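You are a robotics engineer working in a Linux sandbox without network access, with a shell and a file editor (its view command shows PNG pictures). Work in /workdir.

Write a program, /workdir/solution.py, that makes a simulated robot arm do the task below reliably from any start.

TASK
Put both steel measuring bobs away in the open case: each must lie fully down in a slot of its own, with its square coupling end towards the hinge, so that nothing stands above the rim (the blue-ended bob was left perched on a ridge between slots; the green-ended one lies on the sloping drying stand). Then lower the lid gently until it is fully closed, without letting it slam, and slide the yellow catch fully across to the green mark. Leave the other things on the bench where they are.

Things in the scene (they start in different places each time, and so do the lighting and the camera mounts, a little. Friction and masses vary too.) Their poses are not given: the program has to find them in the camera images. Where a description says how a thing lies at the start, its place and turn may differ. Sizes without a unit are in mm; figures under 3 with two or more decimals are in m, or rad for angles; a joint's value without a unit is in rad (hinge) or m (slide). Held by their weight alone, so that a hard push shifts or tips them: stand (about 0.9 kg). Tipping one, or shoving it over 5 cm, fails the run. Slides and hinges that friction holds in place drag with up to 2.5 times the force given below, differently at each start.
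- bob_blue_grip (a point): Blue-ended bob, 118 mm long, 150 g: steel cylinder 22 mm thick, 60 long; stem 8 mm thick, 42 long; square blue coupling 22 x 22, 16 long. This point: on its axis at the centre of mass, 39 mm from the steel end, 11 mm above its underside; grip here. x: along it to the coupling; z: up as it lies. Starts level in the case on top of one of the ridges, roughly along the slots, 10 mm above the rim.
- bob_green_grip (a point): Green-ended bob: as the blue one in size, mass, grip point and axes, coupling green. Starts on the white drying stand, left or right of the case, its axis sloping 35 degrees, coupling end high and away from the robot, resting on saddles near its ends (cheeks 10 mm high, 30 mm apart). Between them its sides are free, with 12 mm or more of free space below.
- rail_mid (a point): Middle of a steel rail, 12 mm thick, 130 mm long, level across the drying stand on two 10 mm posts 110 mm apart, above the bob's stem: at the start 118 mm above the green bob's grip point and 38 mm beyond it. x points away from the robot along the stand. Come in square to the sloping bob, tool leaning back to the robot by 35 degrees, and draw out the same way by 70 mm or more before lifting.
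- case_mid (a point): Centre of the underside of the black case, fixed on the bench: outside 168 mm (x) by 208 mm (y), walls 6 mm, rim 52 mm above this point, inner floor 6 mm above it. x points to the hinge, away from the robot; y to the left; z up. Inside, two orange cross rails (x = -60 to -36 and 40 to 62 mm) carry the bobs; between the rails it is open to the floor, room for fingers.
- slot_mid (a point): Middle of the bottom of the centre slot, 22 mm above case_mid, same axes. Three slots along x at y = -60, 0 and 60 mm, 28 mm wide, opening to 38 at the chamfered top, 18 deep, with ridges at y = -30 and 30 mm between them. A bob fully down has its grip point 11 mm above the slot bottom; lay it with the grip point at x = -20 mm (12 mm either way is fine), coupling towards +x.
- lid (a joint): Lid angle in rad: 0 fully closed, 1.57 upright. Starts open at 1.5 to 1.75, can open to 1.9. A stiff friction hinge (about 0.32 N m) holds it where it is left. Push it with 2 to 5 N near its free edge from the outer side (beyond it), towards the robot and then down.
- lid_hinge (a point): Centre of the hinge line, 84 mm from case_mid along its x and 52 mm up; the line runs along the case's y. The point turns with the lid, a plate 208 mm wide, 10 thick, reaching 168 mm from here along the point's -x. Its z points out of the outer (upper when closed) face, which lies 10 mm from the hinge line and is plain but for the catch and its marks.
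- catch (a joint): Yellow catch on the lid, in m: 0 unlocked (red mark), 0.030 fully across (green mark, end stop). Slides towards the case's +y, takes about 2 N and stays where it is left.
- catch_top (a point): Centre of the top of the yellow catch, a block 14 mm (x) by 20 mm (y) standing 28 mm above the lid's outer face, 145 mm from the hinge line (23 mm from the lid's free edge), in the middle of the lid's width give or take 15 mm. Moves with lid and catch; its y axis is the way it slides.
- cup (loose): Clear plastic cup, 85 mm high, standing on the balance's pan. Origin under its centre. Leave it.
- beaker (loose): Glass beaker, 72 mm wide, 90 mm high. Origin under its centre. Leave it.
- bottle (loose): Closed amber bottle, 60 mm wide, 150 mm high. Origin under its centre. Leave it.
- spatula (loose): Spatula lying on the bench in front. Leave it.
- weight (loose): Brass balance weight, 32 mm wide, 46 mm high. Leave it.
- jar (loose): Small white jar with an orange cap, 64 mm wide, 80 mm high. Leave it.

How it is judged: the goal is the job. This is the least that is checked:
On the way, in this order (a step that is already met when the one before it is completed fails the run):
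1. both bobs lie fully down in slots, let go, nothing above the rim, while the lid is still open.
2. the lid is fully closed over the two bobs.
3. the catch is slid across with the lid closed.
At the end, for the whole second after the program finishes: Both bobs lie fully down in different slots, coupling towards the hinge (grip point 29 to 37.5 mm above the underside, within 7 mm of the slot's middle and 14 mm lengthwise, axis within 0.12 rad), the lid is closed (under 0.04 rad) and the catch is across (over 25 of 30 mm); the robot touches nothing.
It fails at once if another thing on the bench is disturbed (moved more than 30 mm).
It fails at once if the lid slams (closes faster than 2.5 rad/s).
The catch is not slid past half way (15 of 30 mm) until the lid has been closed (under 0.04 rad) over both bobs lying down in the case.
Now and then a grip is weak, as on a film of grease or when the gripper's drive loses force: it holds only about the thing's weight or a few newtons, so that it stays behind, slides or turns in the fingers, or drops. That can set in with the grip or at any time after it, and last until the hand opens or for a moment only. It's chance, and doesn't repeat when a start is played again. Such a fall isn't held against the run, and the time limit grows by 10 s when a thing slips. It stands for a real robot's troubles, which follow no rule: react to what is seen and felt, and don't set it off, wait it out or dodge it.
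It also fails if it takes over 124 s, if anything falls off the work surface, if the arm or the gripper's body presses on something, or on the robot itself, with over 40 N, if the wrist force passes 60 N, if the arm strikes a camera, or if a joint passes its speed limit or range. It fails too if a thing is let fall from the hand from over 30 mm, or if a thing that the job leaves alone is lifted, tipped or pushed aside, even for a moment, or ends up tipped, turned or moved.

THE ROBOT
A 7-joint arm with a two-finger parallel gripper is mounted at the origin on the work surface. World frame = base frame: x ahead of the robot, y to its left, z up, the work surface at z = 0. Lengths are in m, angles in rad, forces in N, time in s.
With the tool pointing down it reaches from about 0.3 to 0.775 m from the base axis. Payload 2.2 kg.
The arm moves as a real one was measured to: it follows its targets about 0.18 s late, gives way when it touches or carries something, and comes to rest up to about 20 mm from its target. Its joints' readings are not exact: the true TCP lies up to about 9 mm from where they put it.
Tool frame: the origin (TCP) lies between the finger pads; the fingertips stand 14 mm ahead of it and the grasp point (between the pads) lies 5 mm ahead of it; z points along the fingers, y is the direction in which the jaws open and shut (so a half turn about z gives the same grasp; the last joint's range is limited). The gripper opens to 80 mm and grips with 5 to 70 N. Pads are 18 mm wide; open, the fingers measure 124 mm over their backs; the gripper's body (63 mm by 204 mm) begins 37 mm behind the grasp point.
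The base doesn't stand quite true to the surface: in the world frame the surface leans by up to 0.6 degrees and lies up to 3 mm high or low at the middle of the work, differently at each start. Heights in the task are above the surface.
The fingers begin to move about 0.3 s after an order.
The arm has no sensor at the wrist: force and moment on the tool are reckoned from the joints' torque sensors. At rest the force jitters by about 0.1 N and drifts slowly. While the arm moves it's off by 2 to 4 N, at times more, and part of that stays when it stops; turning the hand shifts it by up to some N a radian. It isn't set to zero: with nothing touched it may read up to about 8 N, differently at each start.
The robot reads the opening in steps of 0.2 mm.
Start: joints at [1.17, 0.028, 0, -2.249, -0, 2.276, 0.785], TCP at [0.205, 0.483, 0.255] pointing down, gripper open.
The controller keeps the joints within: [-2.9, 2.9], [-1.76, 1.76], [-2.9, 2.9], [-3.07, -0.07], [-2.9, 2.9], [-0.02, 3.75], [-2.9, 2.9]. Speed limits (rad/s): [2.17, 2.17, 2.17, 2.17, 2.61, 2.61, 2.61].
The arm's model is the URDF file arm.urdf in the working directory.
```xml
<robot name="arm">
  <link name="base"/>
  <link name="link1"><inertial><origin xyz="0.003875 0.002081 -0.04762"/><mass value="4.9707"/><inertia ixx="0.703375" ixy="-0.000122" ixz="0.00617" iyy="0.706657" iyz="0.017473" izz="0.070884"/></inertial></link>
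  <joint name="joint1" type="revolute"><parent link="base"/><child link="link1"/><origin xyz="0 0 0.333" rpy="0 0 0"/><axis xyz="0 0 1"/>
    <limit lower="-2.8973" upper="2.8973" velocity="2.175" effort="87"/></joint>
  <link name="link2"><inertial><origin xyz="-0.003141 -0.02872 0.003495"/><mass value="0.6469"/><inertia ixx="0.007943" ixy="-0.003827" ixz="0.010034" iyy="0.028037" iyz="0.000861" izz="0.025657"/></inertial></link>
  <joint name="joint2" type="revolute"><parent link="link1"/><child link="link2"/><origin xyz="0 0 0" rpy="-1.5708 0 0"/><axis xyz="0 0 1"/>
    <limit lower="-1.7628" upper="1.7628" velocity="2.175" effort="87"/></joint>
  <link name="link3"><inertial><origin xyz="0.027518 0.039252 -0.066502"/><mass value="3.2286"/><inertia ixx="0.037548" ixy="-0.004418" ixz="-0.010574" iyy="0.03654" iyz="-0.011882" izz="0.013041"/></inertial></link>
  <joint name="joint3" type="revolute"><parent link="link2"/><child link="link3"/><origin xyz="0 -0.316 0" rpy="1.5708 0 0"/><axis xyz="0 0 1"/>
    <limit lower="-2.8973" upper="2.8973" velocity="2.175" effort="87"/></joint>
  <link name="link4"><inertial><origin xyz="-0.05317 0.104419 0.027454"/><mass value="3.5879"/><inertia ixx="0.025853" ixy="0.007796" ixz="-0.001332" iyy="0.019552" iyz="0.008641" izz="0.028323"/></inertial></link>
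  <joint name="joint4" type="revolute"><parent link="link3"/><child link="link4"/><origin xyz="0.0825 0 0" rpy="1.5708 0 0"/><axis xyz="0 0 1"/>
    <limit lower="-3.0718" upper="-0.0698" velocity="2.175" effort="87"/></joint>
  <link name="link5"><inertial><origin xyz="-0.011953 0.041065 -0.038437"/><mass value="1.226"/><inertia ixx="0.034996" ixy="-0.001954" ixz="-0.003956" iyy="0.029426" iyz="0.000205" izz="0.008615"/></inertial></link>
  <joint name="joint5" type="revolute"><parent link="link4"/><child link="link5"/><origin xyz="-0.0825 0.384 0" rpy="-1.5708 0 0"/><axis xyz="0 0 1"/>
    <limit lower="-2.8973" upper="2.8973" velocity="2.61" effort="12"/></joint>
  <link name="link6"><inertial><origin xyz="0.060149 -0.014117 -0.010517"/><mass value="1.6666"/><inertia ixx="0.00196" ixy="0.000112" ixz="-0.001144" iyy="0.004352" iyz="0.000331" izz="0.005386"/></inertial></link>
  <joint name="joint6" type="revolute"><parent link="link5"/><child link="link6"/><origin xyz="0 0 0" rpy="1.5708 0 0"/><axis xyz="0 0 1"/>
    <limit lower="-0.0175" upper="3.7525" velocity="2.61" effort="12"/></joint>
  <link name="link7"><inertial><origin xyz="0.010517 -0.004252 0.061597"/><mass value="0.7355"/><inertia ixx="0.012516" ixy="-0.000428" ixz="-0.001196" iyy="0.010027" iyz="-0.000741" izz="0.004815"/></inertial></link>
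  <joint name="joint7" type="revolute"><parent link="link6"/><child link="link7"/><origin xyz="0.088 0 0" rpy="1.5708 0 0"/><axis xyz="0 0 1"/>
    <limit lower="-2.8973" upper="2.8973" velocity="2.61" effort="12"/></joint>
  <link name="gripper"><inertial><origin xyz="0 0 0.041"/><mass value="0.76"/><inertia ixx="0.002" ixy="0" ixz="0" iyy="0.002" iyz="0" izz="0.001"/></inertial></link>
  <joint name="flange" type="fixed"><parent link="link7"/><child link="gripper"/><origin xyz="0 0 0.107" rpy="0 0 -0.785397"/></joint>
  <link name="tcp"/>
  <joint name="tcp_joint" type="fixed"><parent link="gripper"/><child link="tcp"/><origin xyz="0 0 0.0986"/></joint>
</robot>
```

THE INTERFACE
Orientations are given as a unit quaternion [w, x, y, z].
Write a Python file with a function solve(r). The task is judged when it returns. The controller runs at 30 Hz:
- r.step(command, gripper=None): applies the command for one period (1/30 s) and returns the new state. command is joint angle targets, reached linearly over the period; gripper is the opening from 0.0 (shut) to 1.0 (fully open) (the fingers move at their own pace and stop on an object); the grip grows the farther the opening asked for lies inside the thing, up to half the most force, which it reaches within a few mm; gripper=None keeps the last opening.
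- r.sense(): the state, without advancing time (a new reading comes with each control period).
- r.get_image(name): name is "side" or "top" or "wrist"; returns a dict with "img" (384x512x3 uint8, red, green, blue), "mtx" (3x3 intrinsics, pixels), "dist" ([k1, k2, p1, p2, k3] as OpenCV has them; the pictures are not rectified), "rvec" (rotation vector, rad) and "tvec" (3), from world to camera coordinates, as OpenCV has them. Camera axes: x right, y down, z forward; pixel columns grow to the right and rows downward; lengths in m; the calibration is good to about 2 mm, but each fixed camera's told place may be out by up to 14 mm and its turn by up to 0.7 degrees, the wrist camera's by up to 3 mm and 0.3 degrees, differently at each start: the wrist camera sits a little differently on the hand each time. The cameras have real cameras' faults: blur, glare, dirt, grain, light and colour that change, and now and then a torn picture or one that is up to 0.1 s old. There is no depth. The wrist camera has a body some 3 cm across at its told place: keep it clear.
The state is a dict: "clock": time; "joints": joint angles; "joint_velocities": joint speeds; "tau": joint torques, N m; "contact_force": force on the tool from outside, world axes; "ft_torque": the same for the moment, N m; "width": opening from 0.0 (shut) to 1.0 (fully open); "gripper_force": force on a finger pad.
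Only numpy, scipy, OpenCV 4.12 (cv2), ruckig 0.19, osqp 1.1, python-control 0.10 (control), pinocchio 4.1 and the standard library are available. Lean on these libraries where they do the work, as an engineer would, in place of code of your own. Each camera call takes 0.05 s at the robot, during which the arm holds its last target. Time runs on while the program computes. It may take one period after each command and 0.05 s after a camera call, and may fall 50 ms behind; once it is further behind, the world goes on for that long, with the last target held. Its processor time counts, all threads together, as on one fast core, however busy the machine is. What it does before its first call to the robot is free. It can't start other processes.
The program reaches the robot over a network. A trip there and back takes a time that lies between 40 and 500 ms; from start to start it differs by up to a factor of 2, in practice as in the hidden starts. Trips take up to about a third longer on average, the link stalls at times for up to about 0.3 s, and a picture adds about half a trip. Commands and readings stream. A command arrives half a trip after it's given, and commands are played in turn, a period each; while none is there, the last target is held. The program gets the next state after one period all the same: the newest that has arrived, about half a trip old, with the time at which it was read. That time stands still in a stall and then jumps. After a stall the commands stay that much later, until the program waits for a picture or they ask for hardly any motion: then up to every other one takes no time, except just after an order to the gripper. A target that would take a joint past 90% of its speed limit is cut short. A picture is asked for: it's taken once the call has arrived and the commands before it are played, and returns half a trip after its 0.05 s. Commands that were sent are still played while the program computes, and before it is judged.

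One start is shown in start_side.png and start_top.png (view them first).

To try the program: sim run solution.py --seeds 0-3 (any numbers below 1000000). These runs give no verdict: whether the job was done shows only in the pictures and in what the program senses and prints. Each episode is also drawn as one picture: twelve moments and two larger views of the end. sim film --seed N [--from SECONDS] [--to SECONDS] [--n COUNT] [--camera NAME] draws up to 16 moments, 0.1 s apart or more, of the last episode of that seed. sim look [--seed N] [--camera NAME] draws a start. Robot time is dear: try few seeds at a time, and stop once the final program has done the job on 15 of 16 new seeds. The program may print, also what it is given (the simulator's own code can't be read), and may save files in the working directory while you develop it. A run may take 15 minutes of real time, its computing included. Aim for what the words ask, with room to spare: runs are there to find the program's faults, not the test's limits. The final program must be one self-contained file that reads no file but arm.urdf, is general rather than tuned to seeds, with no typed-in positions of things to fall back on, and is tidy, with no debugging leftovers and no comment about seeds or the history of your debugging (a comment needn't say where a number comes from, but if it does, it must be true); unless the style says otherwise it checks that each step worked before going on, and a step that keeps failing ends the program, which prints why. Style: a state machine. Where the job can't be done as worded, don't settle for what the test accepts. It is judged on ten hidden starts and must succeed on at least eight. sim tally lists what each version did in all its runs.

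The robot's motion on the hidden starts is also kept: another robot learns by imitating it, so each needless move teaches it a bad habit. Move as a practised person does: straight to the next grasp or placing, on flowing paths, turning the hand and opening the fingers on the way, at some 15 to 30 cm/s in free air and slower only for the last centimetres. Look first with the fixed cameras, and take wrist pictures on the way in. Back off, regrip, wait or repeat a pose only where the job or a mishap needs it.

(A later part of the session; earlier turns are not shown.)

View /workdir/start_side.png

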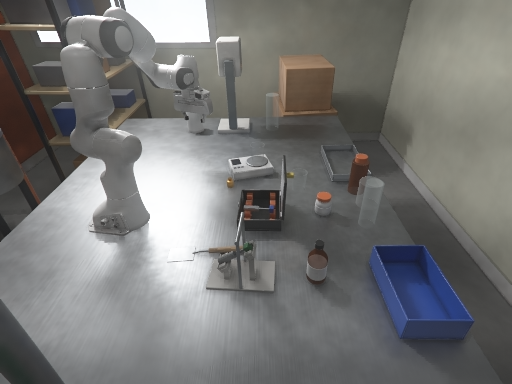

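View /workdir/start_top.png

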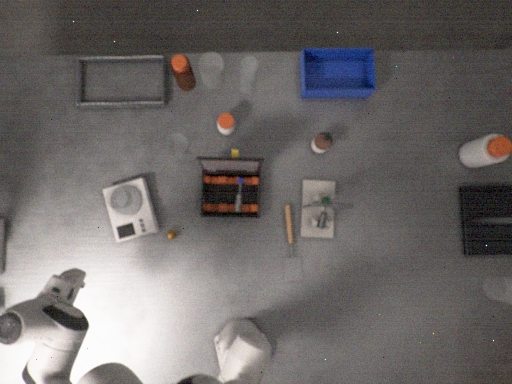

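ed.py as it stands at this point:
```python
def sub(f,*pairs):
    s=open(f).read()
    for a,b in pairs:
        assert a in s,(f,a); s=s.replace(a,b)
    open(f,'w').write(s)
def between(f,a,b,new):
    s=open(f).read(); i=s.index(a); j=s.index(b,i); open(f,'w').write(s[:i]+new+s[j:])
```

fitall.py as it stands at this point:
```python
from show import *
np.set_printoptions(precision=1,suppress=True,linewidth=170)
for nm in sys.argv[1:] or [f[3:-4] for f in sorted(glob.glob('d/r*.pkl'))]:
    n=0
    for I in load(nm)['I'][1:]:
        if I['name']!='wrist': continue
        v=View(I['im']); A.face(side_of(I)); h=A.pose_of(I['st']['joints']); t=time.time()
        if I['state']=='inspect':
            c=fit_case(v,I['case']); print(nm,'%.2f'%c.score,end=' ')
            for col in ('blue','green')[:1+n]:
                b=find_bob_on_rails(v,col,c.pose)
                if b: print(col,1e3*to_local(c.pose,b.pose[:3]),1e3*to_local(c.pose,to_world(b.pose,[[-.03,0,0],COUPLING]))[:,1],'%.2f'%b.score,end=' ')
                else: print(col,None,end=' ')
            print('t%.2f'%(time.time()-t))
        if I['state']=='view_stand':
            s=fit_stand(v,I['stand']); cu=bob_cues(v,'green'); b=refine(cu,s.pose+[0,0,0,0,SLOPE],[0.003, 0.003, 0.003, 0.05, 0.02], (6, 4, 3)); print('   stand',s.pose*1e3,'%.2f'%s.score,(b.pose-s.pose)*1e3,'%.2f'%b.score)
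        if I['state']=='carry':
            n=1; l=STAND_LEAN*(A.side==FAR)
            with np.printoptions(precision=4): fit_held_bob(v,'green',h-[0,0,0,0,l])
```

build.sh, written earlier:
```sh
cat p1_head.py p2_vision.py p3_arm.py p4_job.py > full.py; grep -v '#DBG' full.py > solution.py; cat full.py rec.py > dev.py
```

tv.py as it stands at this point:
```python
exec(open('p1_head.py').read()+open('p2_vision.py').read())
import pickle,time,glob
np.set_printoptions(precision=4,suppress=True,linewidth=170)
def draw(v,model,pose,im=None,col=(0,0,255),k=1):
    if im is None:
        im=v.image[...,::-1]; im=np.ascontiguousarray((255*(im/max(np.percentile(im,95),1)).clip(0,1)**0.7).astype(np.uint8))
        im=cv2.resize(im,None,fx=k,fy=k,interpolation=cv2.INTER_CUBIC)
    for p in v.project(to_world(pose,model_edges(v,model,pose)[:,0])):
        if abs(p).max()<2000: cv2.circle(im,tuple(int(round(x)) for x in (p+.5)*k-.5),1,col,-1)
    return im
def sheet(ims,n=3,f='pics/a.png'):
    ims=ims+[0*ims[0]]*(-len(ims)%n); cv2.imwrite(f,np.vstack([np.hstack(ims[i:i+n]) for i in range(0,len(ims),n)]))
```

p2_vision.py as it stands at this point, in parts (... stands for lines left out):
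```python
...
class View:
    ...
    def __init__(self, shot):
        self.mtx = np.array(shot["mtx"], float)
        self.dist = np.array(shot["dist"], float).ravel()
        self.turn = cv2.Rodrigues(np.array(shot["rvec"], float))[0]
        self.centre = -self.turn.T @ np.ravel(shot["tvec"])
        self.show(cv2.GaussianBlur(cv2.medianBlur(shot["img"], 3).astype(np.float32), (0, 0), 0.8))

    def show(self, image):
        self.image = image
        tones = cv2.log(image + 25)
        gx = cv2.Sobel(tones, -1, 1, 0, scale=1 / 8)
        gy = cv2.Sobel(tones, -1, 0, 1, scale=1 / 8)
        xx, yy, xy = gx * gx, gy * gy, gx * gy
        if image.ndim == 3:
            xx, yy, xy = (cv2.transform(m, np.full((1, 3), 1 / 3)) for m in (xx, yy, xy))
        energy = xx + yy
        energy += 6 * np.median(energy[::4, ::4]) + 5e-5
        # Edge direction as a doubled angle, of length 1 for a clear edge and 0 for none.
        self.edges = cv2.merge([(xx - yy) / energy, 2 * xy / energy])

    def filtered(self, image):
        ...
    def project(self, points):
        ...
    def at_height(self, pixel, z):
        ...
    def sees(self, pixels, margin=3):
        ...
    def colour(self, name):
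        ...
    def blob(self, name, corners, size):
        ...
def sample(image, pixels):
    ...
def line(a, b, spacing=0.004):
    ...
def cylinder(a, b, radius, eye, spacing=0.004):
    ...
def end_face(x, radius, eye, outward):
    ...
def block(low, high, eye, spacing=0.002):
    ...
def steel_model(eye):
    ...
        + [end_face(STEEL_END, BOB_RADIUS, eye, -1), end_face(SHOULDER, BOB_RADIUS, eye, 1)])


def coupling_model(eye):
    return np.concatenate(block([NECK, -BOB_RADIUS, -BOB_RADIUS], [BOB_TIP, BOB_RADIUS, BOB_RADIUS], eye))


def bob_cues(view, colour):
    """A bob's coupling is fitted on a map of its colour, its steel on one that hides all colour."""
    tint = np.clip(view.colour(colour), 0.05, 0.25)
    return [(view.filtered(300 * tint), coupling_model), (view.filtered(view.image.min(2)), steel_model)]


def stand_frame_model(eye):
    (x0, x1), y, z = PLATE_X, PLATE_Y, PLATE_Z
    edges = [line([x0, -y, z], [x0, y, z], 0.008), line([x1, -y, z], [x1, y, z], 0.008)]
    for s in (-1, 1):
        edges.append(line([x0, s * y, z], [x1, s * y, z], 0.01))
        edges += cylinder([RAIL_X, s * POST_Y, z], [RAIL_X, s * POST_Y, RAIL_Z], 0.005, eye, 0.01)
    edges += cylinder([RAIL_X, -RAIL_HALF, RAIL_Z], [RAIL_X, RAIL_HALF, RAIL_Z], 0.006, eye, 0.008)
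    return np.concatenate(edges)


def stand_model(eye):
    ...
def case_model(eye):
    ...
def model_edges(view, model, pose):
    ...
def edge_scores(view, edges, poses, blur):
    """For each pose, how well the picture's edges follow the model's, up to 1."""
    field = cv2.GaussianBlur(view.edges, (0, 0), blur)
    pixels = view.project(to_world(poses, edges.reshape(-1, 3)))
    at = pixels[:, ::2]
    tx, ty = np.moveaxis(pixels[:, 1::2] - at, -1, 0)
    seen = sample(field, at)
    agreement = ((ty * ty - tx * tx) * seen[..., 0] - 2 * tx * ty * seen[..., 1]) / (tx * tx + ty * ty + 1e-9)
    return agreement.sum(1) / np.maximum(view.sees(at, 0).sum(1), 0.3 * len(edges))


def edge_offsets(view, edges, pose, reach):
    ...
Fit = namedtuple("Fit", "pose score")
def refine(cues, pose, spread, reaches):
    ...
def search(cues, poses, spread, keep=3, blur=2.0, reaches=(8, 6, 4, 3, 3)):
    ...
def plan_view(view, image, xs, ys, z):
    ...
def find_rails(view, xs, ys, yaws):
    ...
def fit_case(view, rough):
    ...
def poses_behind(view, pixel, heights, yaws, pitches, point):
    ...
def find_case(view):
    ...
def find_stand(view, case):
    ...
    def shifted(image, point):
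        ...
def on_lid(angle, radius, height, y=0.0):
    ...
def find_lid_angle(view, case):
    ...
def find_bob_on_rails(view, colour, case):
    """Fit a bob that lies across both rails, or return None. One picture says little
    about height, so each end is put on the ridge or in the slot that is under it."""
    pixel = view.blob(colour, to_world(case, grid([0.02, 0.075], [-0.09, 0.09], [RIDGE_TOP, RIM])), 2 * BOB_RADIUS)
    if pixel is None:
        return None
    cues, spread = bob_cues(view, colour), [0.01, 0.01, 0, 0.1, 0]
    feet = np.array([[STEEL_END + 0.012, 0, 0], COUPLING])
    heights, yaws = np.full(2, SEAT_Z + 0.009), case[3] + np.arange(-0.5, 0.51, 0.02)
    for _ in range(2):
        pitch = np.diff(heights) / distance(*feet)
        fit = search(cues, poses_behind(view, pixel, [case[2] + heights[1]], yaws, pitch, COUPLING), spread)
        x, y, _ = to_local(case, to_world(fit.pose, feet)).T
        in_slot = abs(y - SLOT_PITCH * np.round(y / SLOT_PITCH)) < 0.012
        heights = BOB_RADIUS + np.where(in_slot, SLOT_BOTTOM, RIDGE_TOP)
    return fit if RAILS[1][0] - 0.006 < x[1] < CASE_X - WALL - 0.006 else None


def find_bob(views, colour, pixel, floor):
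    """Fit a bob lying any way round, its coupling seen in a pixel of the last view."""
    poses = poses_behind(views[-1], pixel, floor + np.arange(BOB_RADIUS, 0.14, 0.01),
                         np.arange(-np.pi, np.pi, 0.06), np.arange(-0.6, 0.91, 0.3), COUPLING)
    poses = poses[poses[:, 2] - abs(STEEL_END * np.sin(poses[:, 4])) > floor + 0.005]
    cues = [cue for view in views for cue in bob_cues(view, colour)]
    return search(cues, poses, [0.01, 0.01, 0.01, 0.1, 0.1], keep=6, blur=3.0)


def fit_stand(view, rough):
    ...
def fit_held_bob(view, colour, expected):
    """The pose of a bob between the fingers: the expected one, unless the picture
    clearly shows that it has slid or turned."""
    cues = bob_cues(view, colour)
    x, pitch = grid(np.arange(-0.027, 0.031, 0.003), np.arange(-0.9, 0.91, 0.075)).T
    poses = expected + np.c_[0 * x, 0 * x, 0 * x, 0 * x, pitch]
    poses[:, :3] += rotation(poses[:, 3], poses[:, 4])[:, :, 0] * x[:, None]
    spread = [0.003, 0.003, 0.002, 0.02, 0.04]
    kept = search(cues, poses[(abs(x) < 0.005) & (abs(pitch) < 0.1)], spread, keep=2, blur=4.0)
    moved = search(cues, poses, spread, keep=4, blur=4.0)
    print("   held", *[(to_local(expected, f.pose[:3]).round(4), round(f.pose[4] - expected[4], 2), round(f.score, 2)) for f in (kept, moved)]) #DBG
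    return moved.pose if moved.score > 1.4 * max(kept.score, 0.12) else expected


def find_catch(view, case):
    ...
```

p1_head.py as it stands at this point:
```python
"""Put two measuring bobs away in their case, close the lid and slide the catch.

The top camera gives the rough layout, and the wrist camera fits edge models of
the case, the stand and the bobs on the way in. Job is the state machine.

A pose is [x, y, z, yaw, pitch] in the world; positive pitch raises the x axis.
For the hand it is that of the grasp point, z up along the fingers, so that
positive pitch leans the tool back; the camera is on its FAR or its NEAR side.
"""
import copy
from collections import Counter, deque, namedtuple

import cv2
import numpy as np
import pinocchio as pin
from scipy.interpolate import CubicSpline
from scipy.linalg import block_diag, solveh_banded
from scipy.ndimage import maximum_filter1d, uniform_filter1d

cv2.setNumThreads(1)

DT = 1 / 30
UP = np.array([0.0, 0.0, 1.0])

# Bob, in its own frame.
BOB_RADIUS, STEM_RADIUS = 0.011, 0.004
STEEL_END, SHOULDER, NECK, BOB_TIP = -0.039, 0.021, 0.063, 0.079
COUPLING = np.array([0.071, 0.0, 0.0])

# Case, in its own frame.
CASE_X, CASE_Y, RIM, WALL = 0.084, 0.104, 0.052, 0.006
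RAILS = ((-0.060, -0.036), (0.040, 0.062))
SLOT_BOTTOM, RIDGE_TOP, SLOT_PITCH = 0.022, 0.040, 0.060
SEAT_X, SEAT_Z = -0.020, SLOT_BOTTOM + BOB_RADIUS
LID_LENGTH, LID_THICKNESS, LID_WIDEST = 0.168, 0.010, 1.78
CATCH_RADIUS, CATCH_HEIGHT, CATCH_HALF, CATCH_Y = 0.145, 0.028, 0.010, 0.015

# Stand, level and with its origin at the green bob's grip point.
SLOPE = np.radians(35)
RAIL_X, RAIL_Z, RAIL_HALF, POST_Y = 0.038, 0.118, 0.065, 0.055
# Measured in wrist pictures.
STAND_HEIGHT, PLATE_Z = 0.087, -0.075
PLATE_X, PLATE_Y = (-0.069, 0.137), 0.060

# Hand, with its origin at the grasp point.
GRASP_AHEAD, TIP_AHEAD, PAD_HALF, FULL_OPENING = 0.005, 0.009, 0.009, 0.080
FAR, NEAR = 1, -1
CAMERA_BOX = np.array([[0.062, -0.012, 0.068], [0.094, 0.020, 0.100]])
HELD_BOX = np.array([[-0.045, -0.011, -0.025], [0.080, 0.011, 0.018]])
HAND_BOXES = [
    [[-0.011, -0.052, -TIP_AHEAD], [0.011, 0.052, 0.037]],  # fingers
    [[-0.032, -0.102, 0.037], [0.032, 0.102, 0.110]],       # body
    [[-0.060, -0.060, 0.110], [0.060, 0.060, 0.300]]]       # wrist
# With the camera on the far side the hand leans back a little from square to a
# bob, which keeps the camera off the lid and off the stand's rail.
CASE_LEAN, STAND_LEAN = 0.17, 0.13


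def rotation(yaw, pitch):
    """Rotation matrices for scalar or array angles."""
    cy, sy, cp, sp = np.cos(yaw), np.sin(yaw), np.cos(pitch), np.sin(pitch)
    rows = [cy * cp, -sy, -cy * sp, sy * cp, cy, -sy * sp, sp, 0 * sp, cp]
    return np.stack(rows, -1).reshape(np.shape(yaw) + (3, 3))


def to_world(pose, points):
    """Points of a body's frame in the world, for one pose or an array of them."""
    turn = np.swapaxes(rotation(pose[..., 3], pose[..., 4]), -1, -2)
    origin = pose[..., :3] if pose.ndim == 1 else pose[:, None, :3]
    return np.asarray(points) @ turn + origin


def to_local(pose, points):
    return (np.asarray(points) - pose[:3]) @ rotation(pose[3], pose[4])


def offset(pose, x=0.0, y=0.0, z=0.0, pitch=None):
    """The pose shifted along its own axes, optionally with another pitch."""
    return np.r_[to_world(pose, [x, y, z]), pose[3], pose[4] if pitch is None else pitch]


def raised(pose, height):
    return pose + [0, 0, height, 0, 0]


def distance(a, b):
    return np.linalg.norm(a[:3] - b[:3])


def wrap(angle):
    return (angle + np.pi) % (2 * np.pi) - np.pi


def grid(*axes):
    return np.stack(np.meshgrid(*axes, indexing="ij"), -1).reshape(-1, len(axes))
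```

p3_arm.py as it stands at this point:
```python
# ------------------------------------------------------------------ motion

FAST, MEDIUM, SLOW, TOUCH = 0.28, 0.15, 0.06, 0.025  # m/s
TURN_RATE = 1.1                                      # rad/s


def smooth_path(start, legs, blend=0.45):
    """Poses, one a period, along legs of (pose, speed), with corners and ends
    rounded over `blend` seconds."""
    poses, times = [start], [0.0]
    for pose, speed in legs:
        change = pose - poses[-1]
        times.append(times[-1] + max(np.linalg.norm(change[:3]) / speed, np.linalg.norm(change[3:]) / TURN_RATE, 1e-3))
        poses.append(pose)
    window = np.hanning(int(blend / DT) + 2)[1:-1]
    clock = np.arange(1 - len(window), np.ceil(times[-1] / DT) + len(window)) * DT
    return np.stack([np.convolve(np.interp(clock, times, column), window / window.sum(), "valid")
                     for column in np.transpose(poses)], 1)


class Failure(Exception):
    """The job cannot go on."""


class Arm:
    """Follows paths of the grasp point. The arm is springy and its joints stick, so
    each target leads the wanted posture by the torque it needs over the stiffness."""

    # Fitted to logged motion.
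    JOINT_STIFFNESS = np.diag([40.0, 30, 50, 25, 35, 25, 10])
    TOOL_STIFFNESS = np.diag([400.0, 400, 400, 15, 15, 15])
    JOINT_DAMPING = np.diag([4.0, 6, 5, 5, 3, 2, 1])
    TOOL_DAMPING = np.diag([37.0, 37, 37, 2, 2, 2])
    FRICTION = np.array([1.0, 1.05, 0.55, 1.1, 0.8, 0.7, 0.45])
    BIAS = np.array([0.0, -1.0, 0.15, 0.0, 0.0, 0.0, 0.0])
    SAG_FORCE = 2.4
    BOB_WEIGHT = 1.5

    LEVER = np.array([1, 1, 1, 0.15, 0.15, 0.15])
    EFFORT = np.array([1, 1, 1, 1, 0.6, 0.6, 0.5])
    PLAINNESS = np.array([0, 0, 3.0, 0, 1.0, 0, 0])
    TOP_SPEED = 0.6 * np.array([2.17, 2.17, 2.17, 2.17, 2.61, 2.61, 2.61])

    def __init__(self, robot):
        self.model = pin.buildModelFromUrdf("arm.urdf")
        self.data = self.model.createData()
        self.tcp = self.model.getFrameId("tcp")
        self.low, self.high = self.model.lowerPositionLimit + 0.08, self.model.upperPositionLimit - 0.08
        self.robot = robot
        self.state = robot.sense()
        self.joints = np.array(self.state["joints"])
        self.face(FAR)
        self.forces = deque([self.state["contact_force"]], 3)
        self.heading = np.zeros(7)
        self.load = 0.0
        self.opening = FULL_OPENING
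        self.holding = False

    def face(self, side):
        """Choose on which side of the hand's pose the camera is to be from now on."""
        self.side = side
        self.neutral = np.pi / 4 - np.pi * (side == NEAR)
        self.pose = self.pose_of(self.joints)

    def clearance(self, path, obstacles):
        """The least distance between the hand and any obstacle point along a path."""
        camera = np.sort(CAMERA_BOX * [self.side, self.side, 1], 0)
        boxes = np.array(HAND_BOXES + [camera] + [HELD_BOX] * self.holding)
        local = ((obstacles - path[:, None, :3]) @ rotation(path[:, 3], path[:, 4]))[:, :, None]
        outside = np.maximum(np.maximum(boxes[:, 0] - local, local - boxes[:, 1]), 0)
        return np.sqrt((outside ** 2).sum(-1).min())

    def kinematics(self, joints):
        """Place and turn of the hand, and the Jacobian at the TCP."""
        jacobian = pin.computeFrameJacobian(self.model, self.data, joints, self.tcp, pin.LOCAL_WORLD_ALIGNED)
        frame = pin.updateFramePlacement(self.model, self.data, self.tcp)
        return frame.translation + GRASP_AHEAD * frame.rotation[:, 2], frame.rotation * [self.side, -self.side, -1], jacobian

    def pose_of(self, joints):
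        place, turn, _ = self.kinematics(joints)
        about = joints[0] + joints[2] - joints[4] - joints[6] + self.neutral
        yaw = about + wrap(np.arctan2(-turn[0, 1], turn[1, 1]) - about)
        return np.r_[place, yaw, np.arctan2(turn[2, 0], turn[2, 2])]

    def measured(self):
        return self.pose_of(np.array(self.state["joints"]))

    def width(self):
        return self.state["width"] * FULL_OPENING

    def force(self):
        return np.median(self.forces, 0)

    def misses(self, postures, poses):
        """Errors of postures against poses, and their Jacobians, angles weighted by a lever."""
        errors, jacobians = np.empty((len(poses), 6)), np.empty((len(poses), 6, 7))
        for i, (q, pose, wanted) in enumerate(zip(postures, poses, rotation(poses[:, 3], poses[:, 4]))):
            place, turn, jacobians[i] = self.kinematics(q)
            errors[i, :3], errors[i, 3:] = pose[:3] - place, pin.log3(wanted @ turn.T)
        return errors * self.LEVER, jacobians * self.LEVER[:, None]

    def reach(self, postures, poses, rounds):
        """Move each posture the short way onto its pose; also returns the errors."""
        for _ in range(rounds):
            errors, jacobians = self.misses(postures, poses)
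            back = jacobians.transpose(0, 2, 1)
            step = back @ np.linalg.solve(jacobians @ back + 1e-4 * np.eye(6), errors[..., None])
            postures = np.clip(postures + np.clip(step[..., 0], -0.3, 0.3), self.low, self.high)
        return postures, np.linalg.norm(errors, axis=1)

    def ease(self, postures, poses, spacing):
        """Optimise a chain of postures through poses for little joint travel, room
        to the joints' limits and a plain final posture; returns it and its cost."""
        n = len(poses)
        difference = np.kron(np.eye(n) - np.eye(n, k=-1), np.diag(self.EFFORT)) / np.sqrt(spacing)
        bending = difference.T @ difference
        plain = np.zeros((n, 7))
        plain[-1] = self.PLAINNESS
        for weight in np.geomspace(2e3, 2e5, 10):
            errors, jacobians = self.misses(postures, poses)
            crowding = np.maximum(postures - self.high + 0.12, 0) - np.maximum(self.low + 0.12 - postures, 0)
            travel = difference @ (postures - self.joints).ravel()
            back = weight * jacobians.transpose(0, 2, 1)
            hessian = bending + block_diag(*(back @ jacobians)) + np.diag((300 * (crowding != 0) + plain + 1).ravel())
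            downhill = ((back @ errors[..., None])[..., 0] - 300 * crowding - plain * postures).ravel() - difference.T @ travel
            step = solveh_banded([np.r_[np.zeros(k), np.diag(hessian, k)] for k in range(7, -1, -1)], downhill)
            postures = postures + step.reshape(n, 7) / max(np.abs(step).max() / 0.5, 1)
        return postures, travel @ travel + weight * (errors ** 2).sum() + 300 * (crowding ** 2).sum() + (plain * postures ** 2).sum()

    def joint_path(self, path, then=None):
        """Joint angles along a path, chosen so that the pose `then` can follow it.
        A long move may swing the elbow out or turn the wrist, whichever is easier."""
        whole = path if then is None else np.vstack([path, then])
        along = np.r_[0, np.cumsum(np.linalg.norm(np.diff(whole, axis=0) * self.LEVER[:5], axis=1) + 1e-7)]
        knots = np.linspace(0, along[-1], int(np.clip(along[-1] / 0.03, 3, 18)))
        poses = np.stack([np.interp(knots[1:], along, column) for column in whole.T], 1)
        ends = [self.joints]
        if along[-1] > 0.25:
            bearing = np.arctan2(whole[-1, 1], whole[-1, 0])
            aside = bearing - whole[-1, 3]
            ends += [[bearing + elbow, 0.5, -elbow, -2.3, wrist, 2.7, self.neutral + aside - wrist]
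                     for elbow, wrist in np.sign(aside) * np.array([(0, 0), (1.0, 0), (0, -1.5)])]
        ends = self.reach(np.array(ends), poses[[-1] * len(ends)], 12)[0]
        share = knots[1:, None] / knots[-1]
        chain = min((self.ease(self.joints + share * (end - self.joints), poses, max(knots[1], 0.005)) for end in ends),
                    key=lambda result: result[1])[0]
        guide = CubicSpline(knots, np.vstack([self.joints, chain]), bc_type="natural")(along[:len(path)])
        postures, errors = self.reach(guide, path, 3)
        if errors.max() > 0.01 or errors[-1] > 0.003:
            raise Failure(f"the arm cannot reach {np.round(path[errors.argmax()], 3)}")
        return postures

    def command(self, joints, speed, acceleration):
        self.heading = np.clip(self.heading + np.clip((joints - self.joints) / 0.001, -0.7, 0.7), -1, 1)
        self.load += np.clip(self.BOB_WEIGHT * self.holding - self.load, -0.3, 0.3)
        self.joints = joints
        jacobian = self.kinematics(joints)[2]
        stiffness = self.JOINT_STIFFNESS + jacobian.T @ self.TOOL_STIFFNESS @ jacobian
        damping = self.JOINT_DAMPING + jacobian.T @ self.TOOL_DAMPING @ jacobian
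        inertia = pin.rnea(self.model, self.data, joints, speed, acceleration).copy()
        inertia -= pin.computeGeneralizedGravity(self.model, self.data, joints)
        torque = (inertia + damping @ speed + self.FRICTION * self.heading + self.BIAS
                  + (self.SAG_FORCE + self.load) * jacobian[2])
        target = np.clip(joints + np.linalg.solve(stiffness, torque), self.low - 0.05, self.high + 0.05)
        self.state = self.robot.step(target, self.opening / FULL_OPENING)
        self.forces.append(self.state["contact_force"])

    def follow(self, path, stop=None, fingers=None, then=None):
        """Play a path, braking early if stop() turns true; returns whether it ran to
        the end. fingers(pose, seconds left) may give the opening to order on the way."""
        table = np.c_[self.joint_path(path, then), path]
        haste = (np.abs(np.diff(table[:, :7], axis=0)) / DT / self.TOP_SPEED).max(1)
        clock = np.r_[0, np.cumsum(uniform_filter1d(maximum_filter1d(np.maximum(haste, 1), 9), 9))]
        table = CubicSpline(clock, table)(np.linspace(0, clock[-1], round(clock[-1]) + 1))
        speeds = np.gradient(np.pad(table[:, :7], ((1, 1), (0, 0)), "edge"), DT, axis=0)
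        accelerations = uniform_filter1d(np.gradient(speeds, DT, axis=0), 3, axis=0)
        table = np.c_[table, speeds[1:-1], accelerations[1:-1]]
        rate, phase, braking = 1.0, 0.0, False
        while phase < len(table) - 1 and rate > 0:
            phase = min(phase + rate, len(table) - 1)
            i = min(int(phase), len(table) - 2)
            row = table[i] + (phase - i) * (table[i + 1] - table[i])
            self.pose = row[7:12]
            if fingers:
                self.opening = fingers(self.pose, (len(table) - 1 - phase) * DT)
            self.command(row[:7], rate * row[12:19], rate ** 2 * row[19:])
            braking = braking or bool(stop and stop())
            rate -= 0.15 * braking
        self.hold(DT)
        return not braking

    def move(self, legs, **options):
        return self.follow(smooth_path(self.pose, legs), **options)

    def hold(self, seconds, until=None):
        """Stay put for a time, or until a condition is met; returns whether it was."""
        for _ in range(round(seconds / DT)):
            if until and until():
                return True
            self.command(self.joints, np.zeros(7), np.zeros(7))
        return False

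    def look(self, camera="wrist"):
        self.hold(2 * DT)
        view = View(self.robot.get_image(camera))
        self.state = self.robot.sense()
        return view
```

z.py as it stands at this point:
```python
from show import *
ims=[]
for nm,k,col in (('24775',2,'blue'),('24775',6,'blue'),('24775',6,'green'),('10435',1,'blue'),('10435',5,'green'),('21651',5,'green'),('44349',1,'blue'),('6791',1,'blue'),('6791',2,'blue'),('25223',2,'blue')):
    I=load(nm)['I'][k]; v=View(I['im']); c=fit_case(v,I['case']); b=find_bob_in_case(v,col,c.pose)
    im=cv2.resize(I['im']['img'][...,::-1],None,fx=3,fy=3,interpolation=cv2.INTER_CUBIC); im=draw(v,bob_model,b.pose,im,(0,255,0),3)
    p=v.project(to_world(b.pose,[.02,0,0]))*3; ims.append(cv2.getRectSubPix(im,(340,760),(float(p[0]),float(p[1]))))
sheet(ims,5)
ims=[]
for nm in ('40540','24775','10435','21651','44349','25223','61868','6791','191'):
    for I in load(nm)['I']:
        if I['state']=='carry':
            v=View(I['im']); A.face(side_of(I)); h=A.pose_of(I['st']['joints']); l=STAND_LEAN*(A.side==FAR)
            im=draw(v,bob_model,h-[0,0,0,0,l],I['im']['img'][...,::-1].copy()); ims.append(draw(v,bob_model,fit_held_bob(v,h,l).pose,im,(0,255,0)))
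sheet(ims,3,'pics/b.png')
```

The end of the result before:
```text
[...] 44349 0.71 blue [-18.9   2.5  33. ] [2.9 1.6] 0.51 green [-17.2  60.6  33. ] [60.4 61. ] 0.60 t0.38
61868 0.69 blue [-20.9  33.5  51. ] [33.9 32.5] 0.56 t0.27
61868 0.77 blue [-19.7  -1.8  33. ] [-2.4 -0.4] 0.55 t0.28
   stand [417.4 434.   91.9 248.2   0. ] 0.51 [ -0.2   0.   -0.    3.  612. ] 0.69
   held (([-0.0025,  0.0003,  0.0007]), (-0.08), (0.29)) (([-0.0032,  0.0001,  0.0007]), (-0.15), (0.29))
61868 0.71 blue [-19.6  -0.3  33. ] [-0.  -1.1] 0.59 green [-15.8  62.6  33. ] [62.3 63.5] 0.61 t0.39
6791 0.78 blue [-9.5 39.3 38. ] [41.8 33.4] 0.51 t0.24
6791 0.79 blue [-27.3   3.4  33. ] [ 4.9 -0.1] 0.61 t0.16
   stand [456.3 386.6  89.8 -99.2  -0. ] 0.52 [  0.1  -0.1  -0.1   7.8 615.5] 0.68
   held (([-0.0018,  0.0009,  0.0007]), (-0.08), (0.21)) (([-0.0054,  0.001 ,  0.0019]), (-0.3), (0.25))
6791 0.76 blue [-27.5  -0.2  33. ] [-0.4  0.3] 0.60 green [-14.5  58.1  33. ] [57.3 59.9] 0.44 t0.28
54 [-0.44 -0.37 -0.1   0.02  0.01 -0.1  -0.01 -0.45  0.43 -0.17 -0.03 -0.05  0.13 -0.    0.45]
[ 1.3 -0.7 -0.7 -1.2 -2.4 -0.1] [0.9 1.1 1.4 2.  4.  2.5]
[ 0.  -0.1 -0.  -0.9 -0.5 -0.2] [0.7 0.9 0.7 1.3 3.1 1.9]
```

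```bash
cd /workdir; python3 - <<'E'
from ed import *
sub('p2_vision.py',("""        self.show(cv2.GaussianBlur(cv2.medianBlur(shot["img"], 3).astype(np.float32), (0, 0), 0.8))
""","""        self.colour = functools.cache(self.colour)
        self.show(cv2.GaussianBlur(cv2.medianBlur(shot["img"], 3).astype(np.float32), (0, 0), 0.8))
"""),
("""        self.edges = cv2.merge([(xx - yy) / energy, 2 * xy / energy])
""","""        field = cv2.merge([(xx - yy) / energy, 2 * xy / energy])
        self.edges = functools.cache(lambda blur: cv2.GaussianBlur(field, (0, 0), blur))
"""),
("    field = cv2.GaussianBlur(view.edges, (0, 0), blur)\n",""),("seen = sample(field, at)","seen = sample(view.edges(blur), at)"))
between('p2_vision.py','def bob_cues','def stand_frame_model','''def bob_cues(view, colour):
    """A bob's coupling is fitted on a map of its colour, its steel on the picture itself."""
    return [(view.filtered(300 * np.clip(view.colour(colour), 0.05, 0.25)), coupling_model), (view, steel_model)]


''')
between('p2_vision.py','    cues, spread = bob_cues','def find_bob(','''    cues = bob_cues(view, colour)
    r, g, b = cv2.split(view.image)
    steel = cv2.log(np.maximum(2 * cv2.min(cv2.min(r, g), b) - cv2.max(cv2.max(r, g), b), 0) + 25)
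    body = np.vstack([grid(np.linspace(-0.035, 0.018, 14), np.linspace(-0.01, 0.01, 11), [0]),
                      grid(np.linspace(0.025, 0.055, 8), np.linspace(-0.003, 0.003, 4), [0])])
    feet = np.array([[STEEL_END + 0.012, 0, 0], COUPLING])
    heights, yaws = np.full(2, SEAT_Z + 0.009), case[3] + np.arange(-0.6, 0.61, 0.01)
    for _ in range(2):
        poses = poses_behind(view, pixel, [case[2] + heights[1]], yaws, np.diff(heights) / distance(*feet), COUPLING)
        brightest = poses[sample(steel, view.project(to_world(poses, body))).sum(1).argmax()]
        fit = refine(cues, brightest, [0.003, 0.0005, 0, 0.003, 0], (5, 4, 3))
        x, y, _ = to_local(case, to_world(fit.pose, feet)).T
        in_slot = abs(y - SLOT_PITCH * np.round(y / SLOT_PITCH)) < 0.012
        heights = BOB_RADIUS + np.where(in_slot, SLOT_BOTTOM, RIDGE_TOP)
    return fit if RAILS[1][0] - 0.006 < x[1] < CASE_X - WALL - 0.006 else None


''')
sub('p2_vision.py',("    cues = bob_cues(view, colour)\n    x, pitch","    cues = bob_cues(view.filtered(cv2.GaussianBlur(view.image, (0, 0), 2.0)), colour)\n    x, pitch"))
sub('p1_head.py',("import copy\n","import copy\nimport functools\n"))
sub('p3_arm.py',("[1.0, 1.05, 0.55, 1.1, 0.8, 0.7, 0.45]","[0.75, 0.8, 0.5, 1.1, 0.8, 0.65, 0.45]"),("[0.0, -1.0, 0.15, 0.0, 0.0, 0.0, 0.0]","[-0.35, -0.6, 0.0, 0.0, 0.0, 0.1, 0.0]"),("SAG_FORCE = 2.4","SAG_FORCE = 2.8"))
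E
sh build.sh; OMP_NUM_THREADS=1 python3 fitall.py | sed 's/np.float64//g;s/array//g'; sed -i 's/bob_model/lambda e:np.concatenate([steel_model(e),coupling_model(e)])/g; s/find_bob_in_case/find_bob_on_rails/' z.py show.py; sed -i '/^ims=\[\]$/{x;s/^/x/;/xx/{x;Q};x}' z.py; python3 z.py
```

View /workdir/pics/a.png

```text
10435 0.63 blue [-11.4 -26.6  51. ] [-28.1 -23. ] 0.41 t0.12
10435 0.75 blue [-23.7   2.4  33. ] [3.4 0.3] 0.56 t0.11
   stand [492.5 402.4  93.1 371.    0. ] 0.51 [ -0.8  -0.3  -0.7   7.3 614.2] 0.68
   held (([-0.004 ,  0.001 ,  0.0001]), (-0.08), (0.25)) (([-0.0061,  0.0007,  0.0018]), (-0.22), (0.28))
10435 0.71 blue [-23.6   2.3  33. ] [3.2 0.2] 0.56 green [-9.9 62.6 33. ] [61.7 64.7] 0.44 t0.13
10435 0.71 blue [-23.5   2.4  33. ] [3.3 0.2] 0.55 green [-6.9 63.7 33. ] [63.7 63.7] 0.34 t0.13
191 0.84 blue [-15.1 -33.3  51. ] [-31.5 -37.6] 0.24 t0.09
191 0.85 blue [-17.3   0.5  33. ] [0.5 0.5] 0.47 t0.09
   stand [ 372.8 -347.8   88.   142.9   -0. ] 0.51 [  0.2   0.3   0.3  -3.9 609.4] 0.61
   held (([-0.001 ,  0.    ,  0.0026]), (-0.06), (0.61)) (([ 0.0018,  0.0009, -0.0001]), (0.14), (0.36))
191 0.81 blue [-17.5  -0.2  33. ] [-0.5  0.5] 0.51 green [-17.3 -60.   33. ] [-59.1 -62.1] 0.47 t0.13
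21651 0.77 blue [-12.9  35.   51. ] [35.9 32.9] 0.33 t0.10
21651 0.71 blue [-17.1   0.4  33. ] [ 1. -1.] 0.52 t0.10
   stand [ 342.9 -422.7   83.4 -112.9   -0. ] 0.56 [ -0.7   0.    1.7  15.1 625.4] 0.72
   held (([-0.0008, -0.0004, -0.0006]), (-0.06), (0.51)) (([ 0.0025, -0.0004, -0.0001]), (0.15), (0.36))
21651 0.66 blue [-18.3  -1.6  33. ] [-1.9 -0.9] 0.56 green [-15.5 -58.9  33. ] [-57.1 -63.1] 0.49 t0.12
21651 0.67 blue [-17.3  -0.9  33. ] [-0.9 -0.8] 0.51 green [-17.1 -60.2  33. ] [-60.2 -60.2] 0.43 t0.11
24775 0.80 blue [-18.9 -26.7  51. ] [-24.7 -31.6] 0.50 t0.11
24775 0.80 blue [-17.6   0.3  33. ] [ 1.1 -1.9] 0.54 t0.10
24775 0.79 blue [-15.    1.6  33. ] [ 2.5 -0.5] 0.53 t0.12
   stand [ 542.1 -328.    86.6    7.3   -0. ] 0.62 [ -0.9  -0.3   1.   25.4 620. ] 0.70
   held (([-0.0001, -0.0004,  0.0003]), (0.01), (0.47)) (([-0.0001, -0.0004,  0.0003]), (0.01), (0.47))
24775 0.74 blue [-14.8   1.1  33. ] [ 2. -1.] 0.52 green [-19.8 -60.4  33. ] [-59.6 -62.5] 0.56 t0.11
25223 0.69 blue [-16.8 -30.8  51. ] [-32.6 -26.6] 0.48 t0.09
25223 0.76 blue [-19.9   0.8  33. ] [1.1 0.1] 0.51 t0.09
   stand [ 438.6  326.4   98.  -189.5    0. ] 0.44 [  0.7  -0.1  -1.1  -1.2 609.2] 0.68
   held (([-0.0026,  0.0002,  0.0006]), (-0.08), (0.29)) (([-0.0033, -0.    ,  0.0007]), (-0.15), (0.31))
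25223 0.73 blue [-20.1   0.8  33. ] [1.1 0.1] 0.50 green [-10.9  58.4  33. ] [57.6 60.5] 0.48 t0.15
26752 0.78 blue [-22.9 -27.7  51. ] [-28.3 -26.2] 0.56 t0.11
26752 0.83 blue [-17.6   4.8  33. ] [5.7 2.7] 0.49 t0.11
   stand [ 435.3  374.9   99.7 -159.5    0. ] 0.46 [  0.1  -0.1  -0.8  -1.1 609.9] 0.64
   held (([-0.0022,  0.001 ,  0.0005]), (-0.08), (0.25)) (([-0.0055,  0.0014,  0.0018]), (-0.3), (0.32))
26752 0.80 blue [-17.3   4.8  33. ] [5.7 2.7] 0.52 green [-15.8  64.3  33. ] [64. 65.] 0.58 t0.14
40540 0.74 blue [-14.8 -31.5  51. ] [-33.3 -27.2] 0.53 t0.12
40540 0.77 blue [-18.8   2.2  33. ] [3.1 0.1] 0.56 t0.12
   stand [ 577.5  244.6   99.1 -251.7   -0. ] 0.41 [ -0.1  -0.   -0.5  -0.7 611.4] 0.42
   held (([-0.0037,  0.0012,  0.0004]), (-0.07), (0.25)) (([-0.0056,  0.0007,  0.0014]), (-0.22), (0.29))
40540 0.73 blue [-18.7   1.5  33. ] [2.1 0.1] 0.56 green [-12.3  59.1  33. ] [58.2 61.1] 0.38 t0.14
44349 0.62 blue [-11.3  36.1  51. ] [38.5 30.4] 0.39 t0.10
44349 0.76 blue [-19.    2.8  33. ] [3.7 0.7] 0.44 t0.09
   stand [385.6 335.9  99.1 273.4  -0. ] 0.47 [  0.1  -0.2  -2.1   1.6 607.7] 0.64
   held (([-0.0025,  0.001 ,  0.0005]), (-0.08), (0.17)) (([-0.0077,  0.0013,  0.003 ]), (-0.37), (0.24))
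44349 0.71 blue [-18.9   2.7  33. ] [3.6 0.6] 0.46 green [-15.7  60.7  33. ] [60.1 62.1] 0.46 t0.13
61868 0.69 blue [-20.5  33.9  51. ] [34.5 32.5] 0.51 t0.12
61868 0.77 blue [-19.5   0.6  33. ] [ 1.2 -0.8] 0.57 t0.12
   stand [417.4 434.   91.9 248.2   0. ] 0.51 [ -0.6  -0.1   0.1   3.8 611.8] 0.69
   held (([-0.0024,  0.0008,  0.0006]), (-0.08), (0.31)) (([-0.0031,  0.0004,  0.0005]), (-0.15), (0.3))
61868 0.71 blue [-19.5   0.7  33. ] [ 1.3 -0.8] 0.60 green [-12.4  63.6  33. ] [63.6 63.6] 0.41 t0.16
6791 0.78 blue [-8.8 35.3 51. ] [35.9 33.9] 0.32 t0.12
6791 0.79 blue [-27.2   3.2  33. ] [4.5 0.4] 0.60 t0.11
   stand [456.3 386.6  89.8 -99.2  -0. ] 0.52 [  0.2  -0.1  -0.1   8.  615.4] 0.68
   held (([-0.0018,  0.0008,  0.0004]), (-0.08), (0.2)) (([-0.0073,  0.0009,  0.003 ]), (-0.38), (0.24))
6791 0.76 blue [-27.3   3.7  33. ] [5.3 0.2] 0.58 green [-10.8  60.8  33. ] [60.5 61.5] 0.30 t0.11
```

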